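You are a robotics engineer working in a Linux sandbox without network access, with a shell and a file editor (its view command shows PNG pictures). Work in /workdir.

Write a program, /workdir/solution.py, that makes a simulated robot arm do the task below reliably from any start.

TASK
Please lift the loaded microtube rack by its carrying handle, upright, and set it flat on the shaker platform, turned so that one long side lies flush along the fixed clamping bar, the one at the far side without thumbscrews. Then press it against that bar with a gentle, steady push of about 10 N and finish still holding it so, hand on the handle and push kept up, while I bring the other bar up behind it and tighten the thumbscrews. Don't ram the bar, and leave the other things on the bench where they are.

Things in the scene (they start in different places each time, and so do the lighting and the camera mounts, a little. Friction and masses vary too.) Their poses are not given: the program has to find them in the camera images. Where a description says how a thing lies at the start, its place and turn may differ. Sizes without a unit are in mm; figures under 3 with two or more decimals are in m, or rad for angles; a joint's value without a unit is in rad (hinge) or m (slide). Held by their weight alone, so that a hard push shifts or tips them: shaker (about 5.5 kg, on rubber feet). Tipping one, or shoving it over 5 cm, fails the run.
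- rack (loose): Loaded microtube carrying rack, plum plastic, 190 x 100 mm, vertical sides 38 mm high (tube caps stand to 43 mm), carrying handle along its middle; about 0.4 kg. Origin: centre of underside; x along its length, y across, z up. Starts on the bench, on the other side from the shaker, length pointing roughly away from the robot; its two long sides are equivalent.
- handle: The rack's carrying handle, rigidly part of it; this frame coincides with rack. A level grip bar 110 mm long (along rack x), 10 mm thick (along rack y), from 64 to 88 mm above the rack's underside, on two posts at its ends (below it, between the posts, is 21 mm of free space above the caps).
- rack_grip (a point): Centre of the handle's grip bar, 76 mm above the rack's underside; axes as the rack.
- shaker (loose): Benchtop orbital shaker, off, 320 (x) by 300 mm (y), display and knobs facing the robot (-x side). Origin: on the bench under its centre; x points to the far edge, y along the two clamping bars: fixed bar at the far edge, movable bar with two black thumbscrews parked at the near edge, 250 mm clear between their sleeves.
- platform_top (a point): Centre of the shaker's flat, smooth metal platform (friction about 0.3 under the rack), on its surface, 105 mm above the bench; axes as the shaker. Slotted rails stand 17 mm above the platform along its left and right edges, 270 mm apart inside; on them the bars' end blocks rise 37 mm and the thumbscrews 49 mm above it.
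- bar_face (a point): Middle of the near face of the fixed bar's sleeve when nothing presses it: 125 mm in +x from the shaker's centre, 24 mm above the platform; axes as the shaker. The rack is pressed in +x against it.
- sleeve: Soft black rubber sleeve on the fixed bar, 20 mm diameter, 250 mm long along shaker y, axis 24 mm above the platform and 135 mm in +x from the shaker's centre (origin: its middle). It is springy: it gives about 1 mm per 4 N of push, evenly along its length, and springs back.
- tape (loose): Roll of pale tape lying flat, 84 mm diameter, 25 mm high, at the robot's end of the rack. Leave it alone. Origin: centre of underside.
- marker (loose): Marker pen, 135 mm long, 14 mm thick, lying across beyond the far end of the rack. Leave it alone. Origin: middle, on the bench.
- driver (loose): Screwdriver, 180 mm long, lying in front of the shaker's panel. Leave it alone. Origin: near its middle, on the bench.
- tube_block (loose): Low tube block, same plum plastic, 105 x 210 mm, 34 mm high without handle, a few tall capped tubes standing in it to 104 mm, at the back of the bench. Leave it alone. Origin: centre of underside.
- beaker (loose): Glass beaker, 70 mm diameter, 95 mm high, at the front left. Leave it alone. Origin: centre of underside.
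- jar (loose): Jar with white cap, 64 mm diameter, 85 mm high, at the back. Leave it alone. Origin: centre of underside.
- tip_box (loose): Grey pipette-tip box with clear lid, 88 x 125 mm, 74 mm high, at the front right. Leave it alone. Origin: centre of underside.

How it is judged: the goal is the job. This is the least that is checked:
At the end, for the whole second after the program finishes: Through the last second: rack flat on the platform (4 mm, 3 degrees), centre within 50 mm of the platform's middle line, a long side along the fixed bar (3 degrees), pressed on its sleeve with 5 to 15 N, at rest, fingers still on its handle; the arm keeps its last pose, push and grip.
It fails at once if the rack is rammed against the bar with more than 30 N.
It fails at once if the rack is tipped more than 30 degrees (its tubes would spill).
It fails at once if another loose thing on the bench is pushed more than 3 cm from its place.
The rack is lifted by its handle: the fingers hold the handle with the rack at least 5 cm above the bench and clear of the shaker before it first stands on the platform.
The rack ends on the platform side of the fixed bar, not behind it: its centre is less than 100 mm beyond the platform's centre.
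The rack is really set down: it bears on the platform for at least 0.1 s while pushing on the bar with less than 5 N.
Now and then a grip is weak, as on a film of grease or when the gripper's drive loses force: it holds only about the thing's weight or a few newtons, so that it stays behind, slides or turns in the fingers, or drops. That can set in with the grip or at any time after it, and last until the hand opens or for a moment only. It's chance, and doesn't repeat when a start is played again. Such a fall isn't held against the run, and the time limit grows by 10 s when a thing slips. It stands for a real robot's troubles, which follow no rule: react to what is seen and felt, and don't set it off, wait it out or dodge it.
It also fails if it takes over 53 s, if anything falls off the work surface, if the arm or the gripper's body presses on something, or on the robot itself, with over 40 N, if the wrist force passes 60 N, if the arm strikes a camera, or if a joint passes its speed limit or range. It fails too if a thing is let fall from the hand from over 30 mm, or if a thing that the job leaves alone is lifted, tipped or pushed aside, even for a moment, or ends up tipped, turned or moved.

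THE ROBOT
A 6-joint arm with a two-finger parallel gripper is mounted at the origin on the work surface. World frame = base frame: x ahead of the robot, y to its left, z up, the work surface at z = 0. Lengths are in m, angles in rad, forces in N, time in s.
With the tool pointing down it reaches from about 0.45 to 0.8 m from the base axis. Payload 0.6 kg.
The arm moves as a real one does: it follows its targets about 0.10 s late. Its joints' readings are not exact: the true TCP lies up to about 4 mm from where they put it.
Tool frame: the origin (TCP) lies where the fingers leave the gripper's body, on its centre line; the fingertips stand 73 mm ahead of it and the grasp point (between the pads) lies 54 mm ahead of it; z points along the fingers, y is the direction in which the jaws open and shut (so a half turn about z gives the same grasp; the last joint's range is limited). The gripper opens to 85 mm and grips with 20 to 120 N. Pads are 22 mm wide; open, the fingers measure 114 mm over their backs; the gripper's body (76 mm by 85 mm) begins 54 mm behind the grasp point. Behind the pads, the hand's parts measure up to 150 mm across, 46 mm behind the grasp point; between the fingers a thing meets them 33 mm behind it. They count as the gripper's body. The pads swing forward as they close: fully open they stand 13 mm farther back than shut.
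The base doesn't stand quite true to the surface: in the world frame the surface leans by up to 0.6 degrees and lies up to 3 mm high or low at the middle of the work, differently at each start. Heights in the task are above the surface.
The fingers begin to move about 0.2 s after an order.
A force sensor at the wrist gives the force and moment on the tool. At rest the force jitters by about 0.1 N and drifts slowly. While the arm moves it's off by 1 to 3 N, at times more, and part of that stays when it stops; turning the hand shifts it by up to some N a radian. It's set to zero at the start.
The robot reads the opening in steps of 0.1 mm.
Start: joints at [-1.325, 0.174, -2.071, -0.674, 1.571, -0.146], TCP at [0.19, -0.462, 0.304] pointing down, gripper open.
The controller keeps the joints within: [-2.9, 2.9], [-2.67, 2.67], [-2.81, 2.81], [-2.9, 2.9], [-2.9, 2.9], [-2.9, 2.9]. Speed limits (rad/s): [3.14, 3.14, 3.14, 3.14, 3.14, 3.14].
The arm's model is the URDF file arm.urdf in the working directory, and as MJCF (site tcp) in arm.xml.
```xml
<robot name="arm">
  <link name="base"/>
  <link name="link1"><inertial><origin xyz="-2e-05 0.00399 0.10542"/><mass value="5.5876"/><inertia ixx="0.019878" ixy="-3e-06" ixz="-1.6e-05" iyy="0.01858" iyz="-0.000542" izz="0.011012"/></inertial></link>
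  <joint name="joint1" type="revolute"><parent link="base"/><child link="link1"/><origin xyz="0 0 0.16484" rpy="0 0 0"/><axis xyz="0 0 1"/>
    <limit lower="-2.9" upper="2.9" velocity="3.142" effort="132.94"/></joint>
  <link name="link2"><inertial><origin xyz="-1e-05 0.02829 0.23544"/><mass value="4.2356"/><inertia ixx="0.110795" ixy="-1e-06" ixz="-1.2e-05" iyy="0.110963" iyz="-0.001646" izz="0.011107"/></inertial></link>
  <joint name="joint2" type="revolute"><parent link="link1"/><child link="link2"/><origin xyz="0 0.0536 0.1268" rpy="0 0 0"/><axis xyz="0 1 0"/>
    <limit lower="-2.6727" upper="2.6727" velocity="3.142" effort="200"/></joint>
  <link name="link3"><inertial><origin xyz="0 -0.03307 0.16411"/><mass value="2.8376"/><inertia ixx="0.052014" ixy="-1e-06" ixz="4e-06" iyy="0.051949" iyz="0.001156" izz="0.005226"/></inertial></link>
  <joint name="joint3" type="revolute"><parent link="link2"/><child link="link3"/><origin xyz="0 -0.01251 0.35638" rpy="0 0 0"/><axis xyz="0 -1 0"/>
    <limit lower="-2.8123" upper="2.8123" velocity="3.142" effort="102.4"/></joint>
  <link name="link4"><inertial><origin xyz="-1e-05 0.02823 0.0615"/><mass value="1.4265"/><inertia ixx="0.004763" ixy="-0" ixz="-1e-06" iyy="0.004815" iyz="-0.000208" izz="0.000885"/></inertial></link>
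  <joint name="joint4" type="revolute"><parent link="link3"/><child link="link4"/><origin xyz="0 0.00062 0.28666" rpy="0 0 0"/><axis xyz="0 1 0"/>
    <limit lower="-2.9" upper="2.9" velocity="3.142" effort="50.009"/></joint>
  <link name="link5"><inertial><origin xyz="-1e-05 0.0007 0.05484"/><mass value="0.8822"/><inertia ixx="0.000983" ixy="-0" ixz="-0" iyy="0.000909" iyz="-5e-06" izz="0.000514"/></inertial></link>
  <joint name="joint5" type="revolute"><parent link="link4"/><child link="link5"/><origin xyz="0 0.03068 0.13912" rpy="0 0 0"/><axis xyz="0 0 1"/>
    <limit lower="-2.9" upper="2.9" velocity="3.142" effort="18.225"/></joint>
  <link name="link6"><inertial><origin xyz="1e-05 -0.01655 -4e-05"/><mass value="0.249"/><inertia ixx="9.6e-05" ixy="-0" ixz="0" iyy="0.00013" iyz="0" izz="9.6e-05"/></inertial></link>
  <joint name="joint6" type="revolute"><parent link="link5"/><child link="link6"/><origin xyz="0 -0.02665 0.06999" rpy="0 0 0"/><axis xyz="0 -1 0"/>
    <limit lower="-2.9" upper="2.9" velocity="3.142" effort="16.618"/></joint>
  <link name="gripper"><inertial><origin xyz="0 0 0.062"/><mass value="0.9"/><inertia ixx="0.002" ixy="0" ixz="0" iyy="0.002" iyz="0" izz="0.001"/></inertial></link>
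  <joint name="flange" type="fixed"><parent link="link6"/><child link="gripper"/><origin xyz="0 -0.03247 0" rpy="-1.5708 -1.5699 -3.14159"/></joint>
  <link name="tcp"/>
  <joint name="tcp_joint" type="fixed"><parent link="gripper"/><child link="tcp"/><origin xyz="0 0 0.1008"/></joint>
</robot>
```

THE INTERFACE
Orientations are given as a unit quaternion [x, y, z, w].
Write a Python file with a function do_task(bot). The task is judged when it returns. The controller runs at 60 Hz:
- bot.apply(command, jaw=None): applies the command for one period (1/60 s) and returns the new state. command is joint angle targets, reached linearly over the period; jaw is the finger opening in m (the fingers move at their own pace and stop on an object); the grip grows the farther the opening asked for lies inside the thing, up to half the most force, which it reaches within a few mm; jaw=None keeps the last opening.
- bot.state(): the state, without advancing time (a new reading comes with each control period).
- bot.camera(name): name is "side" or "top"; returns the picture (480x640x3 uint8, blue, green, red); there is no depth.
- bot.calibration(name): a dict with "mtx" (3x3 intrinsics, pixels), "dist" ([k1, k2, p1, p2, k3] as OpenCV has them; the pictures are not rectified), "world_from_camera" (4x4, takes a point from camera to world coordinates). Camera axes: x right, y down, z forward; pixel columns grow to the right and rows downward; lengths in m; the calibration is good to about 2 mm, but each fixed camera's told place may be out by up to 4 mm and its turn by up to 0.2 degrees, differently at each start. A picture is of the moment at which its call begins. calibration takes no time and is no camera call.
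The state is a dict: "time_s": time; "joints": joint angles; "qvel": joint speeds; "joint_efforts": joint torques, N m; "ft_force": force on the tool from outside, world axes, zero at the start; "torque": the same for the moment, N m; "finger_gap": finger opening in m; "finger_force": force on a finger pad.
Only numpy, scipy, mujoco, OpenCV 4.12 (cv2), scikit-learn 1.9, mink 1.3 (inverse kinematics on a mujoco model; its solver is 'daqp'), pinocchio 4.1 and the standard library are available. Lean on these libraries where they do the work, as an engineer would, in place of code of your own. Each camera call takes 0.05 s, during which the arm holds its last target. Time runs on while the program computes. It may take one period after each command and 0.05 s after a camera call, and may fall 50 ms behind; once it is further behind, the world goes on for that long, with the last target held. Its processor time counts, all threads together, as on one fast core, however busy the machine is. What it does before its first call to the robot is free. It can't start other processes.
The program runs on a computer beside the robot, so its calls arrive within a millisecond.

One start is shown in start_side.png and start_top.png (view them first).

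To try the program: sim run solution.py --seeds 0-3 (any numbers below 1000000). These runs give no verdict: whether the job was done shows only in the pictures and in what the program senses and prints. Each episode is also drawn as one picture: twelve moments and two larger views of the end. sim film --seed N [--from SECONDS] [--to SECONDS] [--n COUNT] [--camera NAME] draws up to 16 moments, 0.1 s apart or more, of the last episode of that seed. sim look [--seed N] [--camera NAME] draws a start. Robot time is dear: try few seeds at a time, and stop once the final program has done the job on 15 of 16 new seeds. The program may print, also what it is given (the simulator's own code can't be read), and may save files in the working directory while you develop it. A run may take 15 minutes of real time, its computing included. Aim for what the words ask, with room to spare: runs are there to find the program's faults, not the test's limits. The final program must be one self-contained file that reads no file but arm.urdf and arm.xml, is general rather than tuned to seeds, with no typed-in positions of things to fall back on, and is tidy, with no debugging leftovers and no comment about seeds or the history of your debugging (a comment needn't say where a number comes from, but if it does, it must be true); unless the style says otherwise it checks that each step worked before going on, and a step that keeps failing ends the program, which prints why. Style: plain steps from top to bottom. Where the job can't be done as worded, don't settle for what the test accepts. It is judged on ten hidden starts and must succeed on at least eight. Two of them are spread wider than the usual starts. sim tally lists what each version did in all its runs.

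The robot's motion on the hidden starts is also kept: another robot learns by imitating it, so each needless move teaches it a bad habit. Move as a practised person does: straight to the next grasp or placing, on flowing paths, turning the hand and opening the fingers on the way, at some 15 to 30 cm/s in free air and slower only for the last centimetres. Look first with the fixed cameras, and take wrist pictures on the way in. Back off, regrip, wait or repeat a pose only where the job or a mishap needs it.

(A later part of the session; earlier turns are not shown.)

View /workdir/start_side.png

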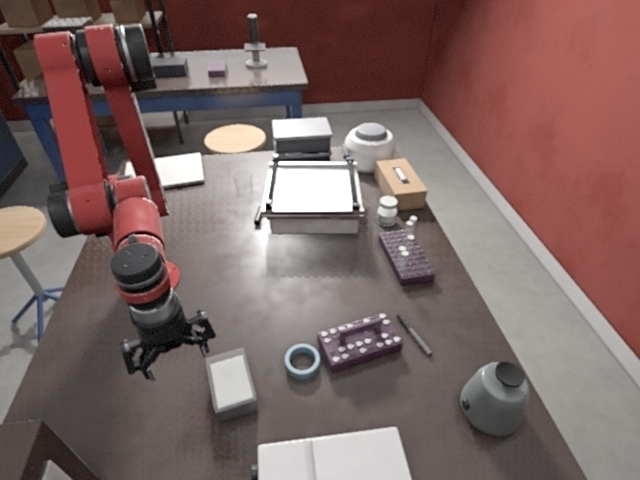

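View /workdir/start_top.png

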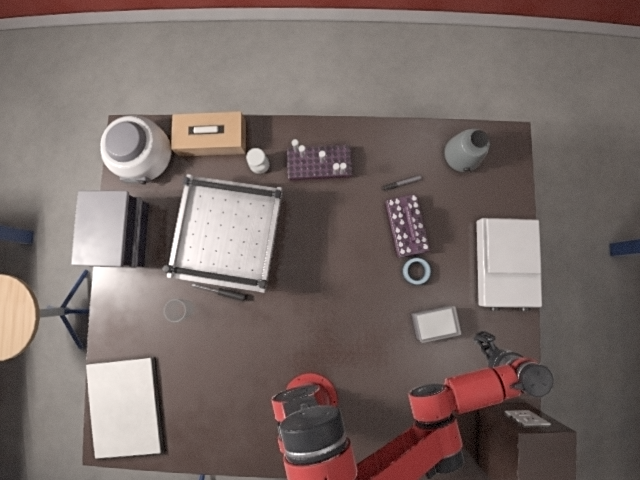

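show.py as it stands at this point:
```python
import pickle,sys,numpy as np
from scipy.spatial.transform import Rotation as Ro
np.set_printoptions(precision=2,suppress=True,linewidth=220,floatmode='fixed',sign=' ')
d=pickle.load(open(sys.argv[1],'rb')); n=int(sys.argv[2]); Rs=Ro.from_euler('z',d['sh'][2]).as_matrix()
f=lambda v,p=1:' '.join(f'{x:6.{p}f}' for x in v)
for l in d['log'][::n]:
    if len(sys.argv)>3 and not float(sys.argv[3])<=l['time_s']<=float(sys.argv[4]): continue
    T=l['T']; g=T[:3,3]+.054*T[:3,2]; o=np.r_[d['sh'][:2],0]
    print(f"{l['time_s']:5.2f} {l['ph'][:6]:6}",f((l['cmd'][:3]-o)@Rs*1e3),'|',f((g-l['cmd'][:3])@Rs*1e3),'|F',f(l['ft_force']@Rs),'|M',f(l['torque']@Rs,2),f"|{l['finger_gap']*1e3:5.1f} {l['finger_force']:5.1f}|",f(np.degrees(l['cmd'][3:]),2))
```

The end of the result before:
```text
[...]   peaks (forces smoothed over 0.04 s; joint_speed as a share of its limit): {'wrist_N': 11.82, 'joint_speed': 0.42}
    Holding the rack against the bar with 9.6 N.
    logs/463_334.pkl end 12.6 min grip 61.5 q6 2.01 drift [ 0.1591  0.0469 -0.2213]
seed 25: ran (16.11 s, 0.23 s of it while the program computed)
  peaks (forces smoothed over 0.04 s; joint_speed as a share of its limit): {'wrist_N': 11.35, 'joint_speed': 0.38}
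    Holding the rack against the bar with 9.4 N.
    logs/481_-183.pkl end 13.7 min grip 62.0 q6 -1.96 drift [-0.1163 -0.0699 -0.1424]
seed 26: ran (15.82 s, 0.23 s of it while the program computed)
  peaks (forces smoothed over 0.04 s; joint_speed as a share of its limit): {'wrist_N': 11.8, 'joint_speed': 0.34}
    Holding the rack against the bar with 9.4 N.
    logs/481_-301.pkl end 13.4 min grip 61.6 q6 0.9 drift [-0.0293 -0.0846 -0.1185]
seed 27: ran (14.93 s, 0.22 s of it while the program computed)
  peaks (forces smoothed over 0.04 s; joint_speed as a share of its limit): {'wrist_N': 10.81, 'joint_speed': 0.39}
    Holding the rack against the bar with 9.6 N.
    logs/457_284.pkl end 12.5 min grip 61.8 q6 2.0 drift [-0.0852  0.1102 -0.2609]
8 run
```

```bash
cd /workdir; python show.py logs/439_-329.pkl 4 5.2 9.6 | cut -c1-150; echo; python show.py logs/504_-240.pkl 4 5 10 | cut -c1-150; ls pics
```

```text
 5.22 grip    -28.3  683.5   75.0 |    0.1    0.3    0.5 |F   -0.1    0.1    0.2 |M  -0.01   0.02  -0.01 | 45.0   0.0| 161.08  -0.00  -0.00
 5.28 grip    -28.3  683.5   75.0 |    0.1    0.2    0.4 |F    0.1    0.2    0.1 |M   0.01   0.01  -0.02 | 36.7   0.0| 161.08  -0.00  -0.00
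 5.35 grip    -28.3  683.5   75.0 |    0.2   -0.2    0.3 |F    0.6   -3.8    2.0 |M  -0.60   0.16  -0.06 | 26.8   1.1| 161.08  -0.00  -0.00
 5.42 grip    -28.3  683.5   75.0 |    0.5   -0.3    0.3 |F    0.4   -1.0    1.5 |M  -0.27   0.02  -0.01 | 16.8   0.6| 161.08  -0.00  -0.00
 5.48 grip    -28.3  683.5   75.0 |    0.6   -0.2    0.6 |F    1.2   -0.5    0.6 |M  -0.44   0.01  -0.04 |  9.0  61.7| 161.08  -0.00  -0.00
 5.55 carry_  -28.3  683.5   75.0 |    0.5   -0.0    0.6 |F    0.1    0.6    1.7 |M  -0.20   0.04   0.01 |  9.0  61.9| 161.08  -0.00  -0.00
 5.62 carry_  -28.3  683.5   75.4 |    0.5   -0.0    0.3 |F    0.2    0.6    2.1 |M  -0.15   0.06   0.00 |  9.0  61.9| 161.08  -0.00  -0.00
 5.68 carry_  -28.3  683.5   76.3 |    0.5   -0.0   -0.7 |F    0.0    0.7    1.8 |M  -0.16   0.08  -0.00 |  9.0  61.9| 161.08  -0.00  -0.00
 5.75 carry_  -28.3  683.5   78.1 |    0.5   -0.1   -2.4 |F    1.4    1.2    0.7 |M  -0.01  -0.19   0.01 |  9.0  61.7| 161.08  -0.00  -0.00
 5.82 carry_  -28.3  683.5   81.4 |   -0.4   -0.8   -5.6 |F    1.1    0.1   -2.3 |M  -0.03  -0.10   0.02 |  9.2  52.7| 161.08  -0.00  -0.00
 5.88 carry_  -28.3  683.5   86.8 |   -1.9   -1.6  -10.2 |F   -0.3    0.0   -4.7 |M  -0.05   0.06  -0.02 |  9.3  42.9| 161.08  -0.00  -0.00
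 5.95 carry_  -28.3  683.5   94.9 |   -1.9   -1.7  -13.3 |F   -0.5   -0.1   -3.4 |M  -0.04   0.03  -0.01 |  9.3  36.3| 161.08  -0.00  -0.00
 6.02 brake   -28.3  683.5  103.8 |   -1.3   -1.3  -13.8 |F   -0.3   -0.5   -2.6 |M  -0.12   0.02   0.00 |  9.3  27.0| 161.08  -0.00  -0.00
 6.08 brake   -28.3  683.5  109.5 |   -0.5   -0.6   -9.2 |F   -0.6   -0.0   -1.4 |M  -0.11   0.05  -0.01 |  9.0  24.6| 161.08  -0.00  -0.00
 6.15 brake   -28.3  683.5  111.7 |    0.9    0.5   -2.1 |F   -0.4    0.3    1.2 |M   0.01   0.01  -0.00 |  2.0   0.0| 161.08  -0.00  -0.00
 6.22 let_go  -28.3  683.5  111.7 |    1.8    1.2    2.8 |F   -0.0    0.2    1.7 |M   0.02  -0.02  -0.01 |  0.0   0.0| 161.08  -0.00  -0.00
 6.28 let_go  -28.3  683.5  111.7 |    0.9    0.5    1.9 |F   -0.0    0.0    0.2 |M  -0.01  -0.01   0.00 |  0.0   0.0| 161.08  -0.00  -0.00
 6.35 let_go  -28.3  683.5  111.7 |    0.0   -0.1    0.4 |F   -0.2   -0.2   -1.1 |M  -0.03   0.03  -0.01 |  0.0   0.0| 161.08  -0.00  -0.00
 6.42 let_go  -28.3  683.5  111.7 |    0.5    0.2    1.0 |F    0.1    0.4    0.1 |M   0.01  -0.01  -0.00 |  3.5   0.0| 161.08  -0.00  -0.00
 6.48 let_go  -28.3  683.5  111.7 |    0.2   -0.0    0.5 |F    0.1   -0.0    0.1 |M   0.01  -0.00   0.00 | 13.3   0.0| 161.08  -0.00  -0.00
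 6.55 let_go  -28.3  683.5  111.7 |    0.1   -0.1    0.1 |F    0.0   -0.2   -0.5 |M  -0.00   0.01  -0.01 | 23.3   0.0| 161.08  -0.00  -0.00
 6.62 let_go  -28.3  683.5  111.7 |    0.2   -0.0    0.3 |F    0.2    0.0   -0.0 |M  -0.00  -0.01   0.00 | 33.3   0.0| 161.08  -0.00  -0.00
 6.68 reach_  -28.3  683.5  111.7 |    0.1   -0.1    0.1 |F   -0.1    0.1   -0.1 |M   0.00   0.01  -0.01 | 43.3   0.0| 161.08  -0.00  -0.00
 6.75 reach_  -28.3  683.5  111.6 |    0.1   -0.1    0.2 |F   -0.4    0.0    0.3 |M   0.01  -0.01   0.00 | 45.0   0.0| 161.08  -0.00  -0.00
 6.82 reach_  -28.3  683.5  111.0 |    0.2   -0.1    0.7 |F   -0.2   -0.0    0.3 |M   0.01  -0.00  -0.01 | 45.0   0.0| 161.08  -0.00  -0.00
 6.88 reach_  -28.3  683.5  109.6 |    0.2   -0.0    1.8 |F    0.1    0.2    0.2 |M  -0.01   0.01  -0.01 | 45.0   0.0| 161.08  -0.00  -0.00
 6.95 reach_  -28.3  683.5  107.2 |    0.3    0.0    3.2 |F   -0.1    0.0    0.3 |M   0.00   0.01   0.00 | 45.0   0.0| 161.08  -0.00  -0.00
 7.02 reach_  -28.3  683.5  103.7 |    0.4    0.1    4.7 |F    0.2    0.5    0.6 |M   0.01   0.01   0.01 | 45.0   0.0| 161.08  -0.00  -0.00
 7.08 reach_  -28.3  683.5   99.3 |    0.3    0.1    5.8 |F    0.1   -0.3   -0.1 |M   0.00   0.02   0.00 | 45.0   0.0| 161.08  -0.00  -0.00
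 7.15 reach_  -28.3  683.5   94.0 |    0.2   -0.0    6.7 |F    0.5    0.4    0.1 |M  -0.00   0.02  -0.02 | 45.0   0.0| 161.08  -0.00  -0.00
 7.22 reach_  -28.3  683.5   88.7 |    0.1   -0.0    6.8 |F   -0.2    0.7    0.5 |M   0.00   0.00  -0.01 | 45.0   0.0| 161.08  -0.00  -0.00
 7.28 reach_  -28.3  683.5   84.0 |   -0.1   -0.1    5.8 |F    0.4    0.2   -0.9 |M  -0.01   0.01  -0.01 | 45.0   0.0| 161.08  -0.00  -0.00
 7.35 reach_  -28.3  683.5   80.3 |   -0.3   -0.3    4.3 |F    0.1   -0.3   -0.3 |M  -0.00   0.02  -0.01 | 45.0   0.0| 161.08  -0.00  -0.00
 7.42 reach_  -28.3  683.5   77.6 |   -0.4   -0.3    2.8 |F    0.4   -0.1   -0.1 |M   0.02   0.02  -0.01 | 45.0   0.0| 161.08  -0.00  -0.00
 7.48 reach_  -28.3  683.5   76.0 |   -0.3   -0.2    1.8 |F    0.2    0.1   -0.2 |M   0.02   0.01   0.01 | 45.0   0.0| 161.08  -0.00  -0.00
 7.55 reach_  -28.3  683.5   75.2 |   -0.2   -0.1    0.7 |F    0.1    0.0   -0.0 |M   0.01   0.02  -0.01 | 45.0   0.0| 161.08  -0.00  -0.00
 7.62 reach_  -28.3  683.5   75.0 |   -0.1   -0.1    0.1 |F   -0.1    0.1    0.0 |M   0.02   0.02  -0.00 | 45.0   0.0| 161.08  -0.00  -0.00
 7.68 grip    -28.3  683.5   75.0 |    0.0   -0.0    0.1 |F    0.2    0.2    0.2 |M   0.01   0.01  -0.01 | 45.0   0.0| 161.08  -0.00  -0.00
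 7.75 grip    -28.3  683.5   75.0 |    0.1    0.1    0.2 |F   -0.0    0.2    0.5 |M   0.01   0.01  -0.01 | 45.0   0.0| 161.08  -0.00  -0.00
 7.82 grip    -28.3  683.5   75.0 |    0.1    0.1    0.2 |F    0.1    0.2    0.1 |M   0.00   0.02  -0.01 | 45.0   0.0| 161.08  -0.00  -0.00
 7.88 grip    -28.3  683.5   75.0 |    0.1    0.1    0.2 |F    0.2    0.3   -0.1 |M  -0.00   0.01  -0.01 | 39.1   0.0| 161.08  -0.00  -0.00
 7.95 grip    -28.3  683.5   75.0 |    0.1    0.1    0.2 |F   -0.1    0.2    0.0 |M  -0.01   0.02  -0.01 | 29.2   0.0| 161.08  -0.00  -0.00
 8.02 grip    -28.3  683.5   75.0 |    0.0    0.1    0.1 |F    0.2    0.3   -0.1 |M   0.00  -0.00  -0.01 | 19.2   0.0| 161.08  -0.00  -0.00
 8.08 grip    -28.3  683.5   75.0 |    0.1    0.1    0.2 |F   -4.6   -1.8   11.0 |M  -0.76   0.92  -0.02 |  9.4  32.2| 161.08  -0.00  -0.00
 8.15 carry_  -28.3  683.5   75.0 |    0.3    0.3    0.5 |F   -0.5    0.9    2.4 |M  -0.14   0.18  -0.00 |  9.0  62.2| 161.08  -0.00  -0.00
 8.22 carry_  -28.3  683.5   75.3 |    0.3    0.3    0.3 |F   -0.9    0.5    2.3 |M  -0.15   0.19   0.00 |  9.0  62.0| 161.08  -0.00  -0.00
 8.28 carry_  -28.3  683.5   76.0 |    0.3    0.3   -0.4 |F   -0.3    0.3    2.4 |M  -0.21   0.11   0.01 |  9.0  62.0| 161.08  -0.00  -0.00
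 8.35 carry_  -28.3  683.5   77.5 |    0.3    0.2   -1.9 |F    0.8    1.0    1.0 |M  -0.01  -0.14   0.01 |  9.0  61.9| 161.08  -0.00  -0.00
 8.42 carry_  -28.3  683.5   80.4 |   -0.4   -0.4   -4.7 |F    0.6    0.2   -2.1 |M  -0.02  -0.10  -0.00 |  9.0  61.2| 161.08  -0.00  -0.00
 8.48 carry_  -28.3  683.5   85.2 |   -1.8   -1.2   -8.9 |F   -0.6   -0.3   -4.5 |M  -0.02   0.05   0.00 |  9.0  60.9| 161.08  -0.00  -0.00
 8.55 carry_  -28.3  683.5   92.4 |   -2.1   -1.5  -12.4 |F   -0.3    0.4   -4.8 |M  -0.01   0.02   0.00 |  9.0  60.9| 161.08  -0.00  -0.00
 8.62 carry_  -28.3  683.5  102.2 |   -1.6   -1.2  -14.6 |F    0.4   -0.2   -4.4 |M  -0.02  -0.03   0.00 |  9.0  60.9| 161.08  -0.00  -0.00
 8.68 carry_  -28.3  683.5  114.1 |   -1.5   -1.0  -17.0 |F    0.2    0.1   -4.9 |M   0.00   0.00  -0.01 |  9.0  60.9| 161.08  -0.00  -0.00
 8.75 carry_  -28.3  683.5  127.9 |   -1.3   -1.0  -19.3 |F   -0.3    0.1   -5.0 |M  -0.01  -0.00   0.00 |  9.0  60.9| 161.08  -0.00  -0.00
 8.82 carry_  -28.3  683.5  143.1 |   -1.4   -1.0  -21.4 |F   -0.3   -0.0   -4.8 |M  -0.02   0.00   0.00 |  9.0  60.9| 161.08  -0.00  -0.00
 8.88 carry_  -28.3  683.5  159.2 |   -1.4   -0.9  -22.6 |F   -0.5   -0.1   -3.9 |M   0.00   0.01  -0.01 |  9.0  60.9| 161.08  -0.00  -0.00
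 8.95 carry_  -28.3  683.5  175.5 |   -1.2   -0.9  -22.7 |F    0.0   -0.0   -3.7 |M  -0.03  -0.01   0.00 |  9.0  60.9| 161.08  -0.00  -0.00
 9.02 carry_  -28.3  683.5  191.7 |   -1.1   -0.7  -22.5 |F    0.3    0.3   -3.7 |M  -0.01  -0.01   0.00 |  9.0  60.9| 161.08  -0.00  -0.00
 9.08 carry_  -28.3  683.3  207.9 |   -1.1   -0.6  -22.1 |F    0.9   -0.6   -4.3 |M  -0.00  -0.00  -0.01 |  9.0  60.5| 161.06  -0.00  -0.00
 9.15 carry_  -28.2  682.1  223.1 |   -1.3    0.5  -21.2 |F    0.7    1.0   -3.0 |M  -0.02  -0.01  -0.01 |  9.0  57.1| 160.92  -0.00  -0.00
 9.22 carry_  -27.8  678.8  236.3 |   -1.9    3.5  -18.7 |F   -0.1    2.4   -3.2 |M   0.04   0.02  -0.01 |  9.2  56.9| 160.53  -0.00  -0.00
 9.28 carry_  -27.0  672.8  247.1 |   -2.5    7.5  -15.0 |F   -0.3    1.2   -2.6 |M   0.10   0.03  -0.01 |  9.2  56.8| 159.82  -0.00  -0.00
 9.35 carry_  -25.9  663.9  255.2 |   -2.9   11.5  -11.1 |F   -0.4    1.4   -2.2 |M   0.10   0.02   0.00 |  9.2  56.8| 158.78  -0.00  -0.00
 9.42 carry_  -24.4  652.2  260.8 |   -3.2   15.5   -7.4 |F   -0.1    1.3   -3.6 |M   0.11   0.03   0.00 |  9.2  56.8| 157.40  -0.00  -0.00
 9.48 carry_  -22.6  637.7  263.8 |   -3.3   19.4   -3.3 |F    0.5    1.4   -1.9 |M   0.08   0.02  -0.02 |  9.2  56.8| 155.69  -0.00  -0.00
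 9.55 carry_  -20.6  621.2  264.9 |   -3.6   22.4   -0.4 |F    0.4    1.5   -2.1 |M   0.11  -0.02  -0.00 |  9.2  56.9| 153.74  -0.00  -0.00

 5.02 grip   -149.3  595.7   75.0 |   -0.3    0.4    0.3 |F   -0.6    0.7   -0.1 |M   0.02   0.01   0.03 | 45.0   0.0| 181.98   0.00   0.00
 5.08 grip   -149.3  595.7   75.0 |   -0.2    0.4    0.4 |F   -0.7    0.4   -0.1 |M   0.02   0.02   0.01 | 45.0   0.0| 181.98   0.00   0.00
 5.15 grip   -149.3  595.7   75.0 |   -0.1    0.4    0.4 |F   -0.5    0.4    0.0 |M   0.03   0.00   0.02 | 45.0   0.0| 181.98   0.00   0.00
 5.22 grip   -149.3  595.7   75.0 |   -0.0    0.3    0.4 |F   -0.6    0.4   -0.2 |M   0.03  -0.00   0.02 | 43.6   0.0| 181.98   0.00   0.00
 5.28 grip   -149.3  595.7   75.0 |    0.0    0.2    0.3 |F   -0.6    0.6   -0.2 |M   0.01  -0.00   0.01 | 34.3   0.0| 181.98   0.00   0.00
 5.35 grip   -149.3  595.7   75.0 |    0.1    0.2    0.2 |F   -0.6    0.6    0.1 |M   0.02   0.01   0.02 | 24.3   0.0| 181.98   0.00   0.00
 5.42 grip   -149.3  595.7   75.0 |    0.1    0.1    0.2 |F   -0.5    0.5   -0.3 |M   0.01  -0.00   0.02 | 14.2   0.0| 181.98   0.00   0.00
 5.48 carry_ -149.3  595.7   75.0 |    0.2    0.2    0.4 |F   -1.4    0.3    0.1 |M  -0.22   0.12   0.02 |  9.0  61.6| 181.98   0.00   0.00
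 5.55 carry_ -149.3  595.7   75.1 |    0.2    0.2    0.3 |F   -0.9    1.1    1.2 |M  -0.12  -0.00   0.01 |  9.0  61.8| 181.98   0.00   0.00
 5.62 carry_ -149.3  595.7   75.5 |    0.2    0.2   -0.1 |F   -1.1    1.0    1.4 |M  -0.17   0.12   0.00 |  9.0  61.9| 181.98   0.00   0.00
 5.68 carry_ -149.3  595.7   76.7 |    0.2    0.2   -1.2 |F   -1.1    1.5    1.3 |M  -0.08   0.05  -0.04 |  9.0  61.9| 181.98   0.00   0.00
 5.75 brake  -149.3  595.7   78.7 |    0.0   -0.2   -3.2 |F    0.1    1.6   -1.5 |M   0.08  -0.15   0.03 |  9.6  26.5| 181.98   0.00   0.00
 5.82 brake  -149.3  595.7   80.4 |   -0.8   -1.0   -4.5 |F   -0.4    0.9   -3.2 |M  -0.03  -0.03   0.03 |  9.6  24.2| 181.98   0.00   0.00
 5.88 brake  -149.3  595.7   81.3 |   -0.7   -0.9   -3.2 |F   -0.9    0.3   -1.8 |M  -0.19   0.03   0.02 |  9.6  22.4| 181.98   0.00   0.00
 5.95 put_ba -149.3  595.7   81.5 |   -0.2   -0.7   -1.2 |F   -1.0    0.1   -1.4 |M  -0.23  -0.01  -0.00 |  9.6  20.7| 181.98   0.00   0.00
 6.02 put_ba -149.3  595.7   81.5 |   -0.2   -0.7   -0.6 |F   -0.6    0.3   -1.9 |M  -0.19  -0.09   0.03 |  9.6  20.3| 181.98   0.00   0.00
 6.08 put_ba -149.3  595.7   81.3 |   -0.2   -0.7   -0.5 |F   -0.4    0.4   -1.7 |M  -0.18  -0.08   0.02 |  9.6  20.3| 181.98   0.00   0.00
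 6.15 put_ba -149.3  595.7   81.1 |   -0.2   -0.7   -0.2 |F   -0.1    0.1   -1.6 |M  -0.20  -0.11   0.02 |  9.6  20.3| 181.98   0.00   0.00
 6.22 put_ba -149.3  595.7   80.6 |   -0.2   -0.6    0.3 |F   -0.5   -0.0   -1.9 |M  -0.27  -0.06   0.02 |  9.6  21.8| 181.98   0.00   0.00
 6.28 put_ba -149.3  595.7   79.9 |   -0.2   -0.5    1.0 |F   -1.2   -0.2   -0.8 |M  -0.34   0.04   0.00 |  9.6  23.5| 181.98   0.00   0.00
 6.35 put_ba -149.3  595.7   79.0 |    0.1   -0.1    1.8 |F   -1.5   -0.4    0.8 |M  -0.41   0.19  -0.03 |  9.6  24.0| 181.98   0.00   0.00
 6.42 hold   -149.3  595.7   78.5 |    0.7    0.3    2.1 |F   -1.3   -0.6    2.5 |M  -0.49   0.13  -0.03 |  9.6  24.3| 181.98   0.00   0.00
 6.48 hold   -149.3  595.7   78.5 |    0.9    0.4    1.4 |F   -0.2   -0.1    2.4 |M  -0.34  -0.07   0.00 |  9.6  25.0| 181.98   0.00   0.00
 6.55 let_go -149.3  595.7   78.5 |    0.9    0.4    1.2 |F   -0.3   -0.4    2.6 |M  -0.37  -0.08  -0.02 |  9.6  25.3| 181.98   0.00   0.00
 6.62 let_go -149.3  595.7   78.5 |    0.8    0.4    1.1 |F   -0.0   -0.2    2.7 |M  -0.34  -0.13  -0.03 |  9.6  25.4| 181.98   0.00   0.00
 6.68 let_go -149.3  595.7   78.5 |    0.8    0.4    0.9 |F    0.1   -0.3    2.8 |M  -0.32  -0.15  -0.02 |  9.6  25.5| 181.98   0.00   0.00
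 6.75 let_go -149.3  595.7   78.5 |    0.6    0.4    0.7 |F   -0.0   -0.0   -0.1 |M  -0.02  -0.03   0.01 | 11.0   0.0| 181.98   0.00   0.00
 6.82 let_go -149.3  595.7   78.5 |   -0.3    0.3   -0.2 |F   -1.0   -0.1   -0.9 |M  -0.00   0.02   0.02 | 20.4   0.0| 181.98   0.00   0.00
 6.88 let_go -149.3  595.7   78.5 |    0.1    0.4   -0.0 |F   -0.5    0.3   -0.2 |M   0.01  -0.02   0.01 | 30.3   0.0| 181.98   0.00   0.00
 6.95 let_go -149.3  595.7   78.5 |   -0.0    0.4   -0.1 |F   -0.4    0.1   -0.2 |M   0.03   0.01   0.01 | 40.3   0.0| 181.98   0.00   0.00
 7.02 reach_ -149.3  595.7   78.5 |   -0.2    0.3   -0.2 |F   -0.5   -0.0   -0.3 |M   0.01  -0.00   0.02 | 45.0   0.0| 181.98   0.00   0.00
 7.08 reach_ -149.3  595.7   78.2 |    0.0    0.3    0.2 |F   -0.3    0.1   -0.2 |M   0.01  -0.00   0.02 | 45.0   0.0| 181.98   0.00   0.00
 7.15 reach_ -149.3  595.7   77.8 |   -0.2    0.3    0.4 |F   -0.5    0.0    0.0 |M   0.03   0.00   0.01 | 45.0   0.0| 181.98   0.00   0.00
 7.22 reach_ -149.3  595.7   77.2 |   -0.3    0.1    0.3 |F   -0.4    0.1   -0.2 |M  -0.01  -0.01   0.01 | 45.0   0.0| 181.98   0.00   0.00
 7.28 reach_ -149.3  595.7   76.7 |   -0.3    0.1    0.4 |F   -0.2    0.3   -0.3 |M   0.03   0.03   0.01 | 45.0   0.0| 181.98   0.00   0.00
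 7.35 reach_ -149.3  595.7   76.1 |   -0.2    0.0    0.5 |F   -0.5   -0.2   -0.2 |M   0.01   0.00   0.01 | 45.0   0.0| 181.98   0.00   0.00
 7.42 reach_ -149.3  595.7   75.6 |   -0.1    0.0    0.5 |F   -0.3    0.4   -0.2 |M   0.01   0.01   0.01 | 45.0   0.0| 181.98   0.00   0.00
 7.48 reach_ -149.3  595.7   75.2 |   -0.1    0.0    0.4 |F   -0.2    0.4   -0.2 |M   0.01   0.00   0.02 | 45.0   0.0| 181.98   0.00   0.00
 7.55 reach_ -149.3  595.7   75.0 |   -0.0   -0.0    0.1 |F   -0.4    0.2   -0.1 |M   0.01   0.01   0.01 | 45.0   0.0| 181.98   0.00   0.00
 7.62 grip   -149.3  595.7   75.0 |   -0.1   -0.0   -0.1 |F   -0.5    0.4    0.1 |M   0.03   0.01   0.01 | 45.0   0.0| 181.98   0.00   0.00
 7.68 grip   -149.3  595.7   75.0 |    0.0   -0.0   -0.1 |F   -0.2    0.3   -0.3 |M   0.01   0.01  -0.00 | 45.0   0.0| 181.98   0.00   0.00
 7.75 grip   -149.3  595.7   75.0 |    0.1   -0.0   -0.0 |F   -0.1    0.6   -0.1 |M   0.02   0.01   0.02 | 45.0   0.0| 181.98   0.00   0.00
 7.82 grip   -149.3  595.7   75.0 |    0.0   -0.0   -0.1 |F   -0.2    0.5   -0.4 |M   0.02   0.01   0.01 | 41.5   0.0| 181.98   0.00   0.00
 7.88 grip   -149.3  595.7   75.0 |    0.1   -0.0   -0.0 |F   -0.2    0.3   -0.1 |M   0.01   0.00   0.01 | 31.7   0.0| 181.98   0.00   0.00
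 7.95 grip   -149.3  595.7   75.0 |    0.0   -0.1   -0.1 |F   -0.3    0.8   -0.2 |M   0.02  -0.01   0.02 | 21.7   0.0| 181.98   0.00   0.00
 8.02 grip   -149.3  595.7   75.0 |   -0.0   -0.1   -0.1 |F   -0.5    0.5   -0.2 |M   0.03   0.00   0.01 | 11.7   0.0| 181.98   0.00   0.00
 8.08 carry_ -149.3  595.7   75.0 |    0.1    0.1    0.1 |F   -1.3    0.9    2.3 |M  -0.14   0.15   0.01 |  9.2  61.1| 181.98   0.00   0.00
 8.15 carry_ -149.3  595.7   75.2 |    0.1    0.1   -0.0 |F   -1.5    0.4    2.1 |M  -0.22   0.18  -0.00 |  9.2  61.0| 181.98   0.00   0.00
 8.22 carry_ -149.3  595.7   75.7 |    0.0    0.1   -0.6 |F   -0.7    0.7    1.0 |M  -0.18   0.09  -0.01 |  9.2  60.9| 181.98   0.00   0.00
 8.28 carry_ -149.3  595.7   77.1 |    0.1   -0.0   -1.9 |F    0.0    1.3   -0.1 |M   0.00  -0.08   0.00 |  9.0  60.7| 181.98   0.00   0.00
 8.35 carry_ -149.3  595.7   79.5 |   -0.5   -0.6   -4.3 |F   -0.1    0.6   -3.5 |M   0.03  -0.17   0.03 |  9.0  60.2| 181.98   0.00   0.00
 8.42 carry_ -149.3  595.7   83.7 |   -1.6   -1.3   -7.8 |F   -1.0    0.4   -5.2 |M   0.05   0.09   0.02 |  9.0  60.0| 181.98   0.00   0.00
 8.48 carry_ -149.3  595.7   90.4 |   -1.8   -1.6  -11.0 |F   -0.9    0.4   -5.5 |M   0.03   0.04   0.01 |  9.0  60.0| 181.98   0.00   0.00
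 8.55 carry_ -149.3  595.7   99.5 |   -1.5   -1.5  -13.6 |F   -0.8    0.6   -5.0 |M   0.04  -0.02   0.01 |  9.0  60.0| 181.98   0.00   0.00
 8.62 carry_ -149.3  595.7  110.9 |   -1.6   -1.3  -16.3 |F   -0.3    0.3   -5.4 |M   0.03   0.01   0.01 |  9.0  60.0| 181.98   0.00   0.00
 8.68 carry_ -149.3  595.7  124.2 |   -1.4   -1.4  -18.9 |F   -0.2    0.8   -5.3 |M  -0.00  -0.02   0.02 |  9.0  60.0| 181.98   0.00   0.00
 8.75 carry_ -149.3  595.7  139.2 |   -1.5   -1.3  -21.1 |F   -0.6    0.0   -5.0 |M   0.00  -0.00   0.01 |  9.0  60.0| 181.98   0.00   0.00
 8.82 carry_ -149.3  595.7  155.1 |   -1.5   -1.3  -22.5 |F   -1.0    0.2   -5.2 |M   0.01  -0.00   0.02 |  9.0  60.0| 181.98   0.00   0.00
 8.88 carry_ -149.3  595.7  171.4 |   -1.3   -1.2  -23.0 |F   -0.5    0.1   -5.0 |M  -0.00  -0.02   0.03 |  9.0  60.0| 181.98   0.00   0.00
 8.95 carry_ -149.3  595.7  187.7 |   -1.3   -1.1  -22.8 |F    0.3   -0.1   -4.6 |M   0.02   0.00   0.01 |  9.0  60.0| 181.98   0.00   0.00
 9.02 carry_ -149.3  595.7  203.9 |   -1.3   -1.0  -22.6 |F    0.2    0.6   -4.6 |M   0.03  -0.01   0.02 |  9.0  60.0| 181.99   0.00   0.00
 9.08 carry_ -149.0  594.9  219.4 |   -1.6   -0.3  -21.9 |F    0.2    0.0   -4.0 |M   0.02   0.00   0.01 |  9.0  60.0| 182.09   0.00   0.00
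 9.15 carry_ -148.2  592.3  233.3 |   -2.6    2.0  -19.9 |F   -0.2    1.1   -4.4 |M   0.05   0.01   0.02 |  9.0  60.0| 182.43   0.00   0.00
 9.22 carry_ -146.4  587.3  244.7 |   -3.9    5.7  -16.4 |F   -0.7    1.4   -2.9 |M   0.13   0.05   0.01 |  9.0  60.0| 183.10   0.00   0.00
 9.28 carry_ -143.7  579.5  253.4 |   -5.0    9.5  -12.5 |F   -0.4    1.8   -3.1 |M   0.13   0.03   0.02 |  9.0  60.1| 184.13   0.00   0.00
 9.35 carry_ -140.1  569.0  259.6 |   -6.4   13.2   -9.0 |F   -0.8    1.7   -2.9 |M   0.12   0.04   0.02 |  9.0  60.1| 185.52   0.00   0.00
 9.42 carry_ -135.5  555.9  263.2 |   -7.4   17.0   -5.3 |F   -0.6    0.9   -3.8 |M   0.13   0.04   0.01 |  9.0  60.0| 187.26   0.00   0.00
 9.48 carry_ -130.2  540.5  264.7 |   -8.1   20.3   -1.6 |F   -0.6    0.9   -3.0 |M   0.12   0.02   0.02 |  9.0  60.1| 189.30   0.00   0.00
 9.55 carry_ -124.5  523.9  265.0 |   -8.8   22.1    0.1 |F   -0.5    1.2   -3.9 |M   0.10  -0.01   0.01 |  9.0  60.0| 191.50   0.00   0.00
 9.62 carry_ -118.6  507.0  265.0 |   -9.6   22.3   -0.1 |F   -0.9    1.3   -4.9 |M   0.01   0.02   0.02 |  9.0  60.0| 193.74   0.00   0.00
 9.68 carry_ -112.7  490.1  265.0 |   -9.8   22.0   -0.6 |F   -0.7    0.5   -5.5 |M   0.00   0.01   0.03 |  9.0  60.0| 195.98   0.00   0.00
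 9.75 carry_ -106.9  473.2  265.0 |   -9.8   22.1   -0.5 |F   -0.1    1.0   -3.9 |M   0.01  -0.02   0.01 |  9.0  60.0| 198.23   0.00   0.00
 9.82 carry_ -101.0  456.3  265.0 |   -9.6   22.1   -0.4 |F   -0.2   -0.0   -4.7 |M   0.02   0.00   0.01 |  9.0  60.0| 200.47   0.00   0.00
 9.88 carry_  -95.2  439.4  265.0 |   -9.7   22.2   -0.3 |F   -0.5    0.4   -4.1 |M  -0.01   0.00   0.02 |  9.0  60.0| 202.71   0.00   0.00
 9.95 carry_  -89.3  422.5  265.0 |   -9.7   22.2   -0.3 |F   -1.5    0.7   -4.2 |M   0.00  -0.01   0.02 |  9.0  60.0| 204.95   0.00   0.00
film_13_0.png
film_17_1.png
film_17_2.png
film_17_3.png
film_17_4.png
film_25_20.png
film_25_21.png
film_25_22.png
film_25_23.png
film_25_24.png
film_25_25.png
film_25_26.png
film_25_27.png
```

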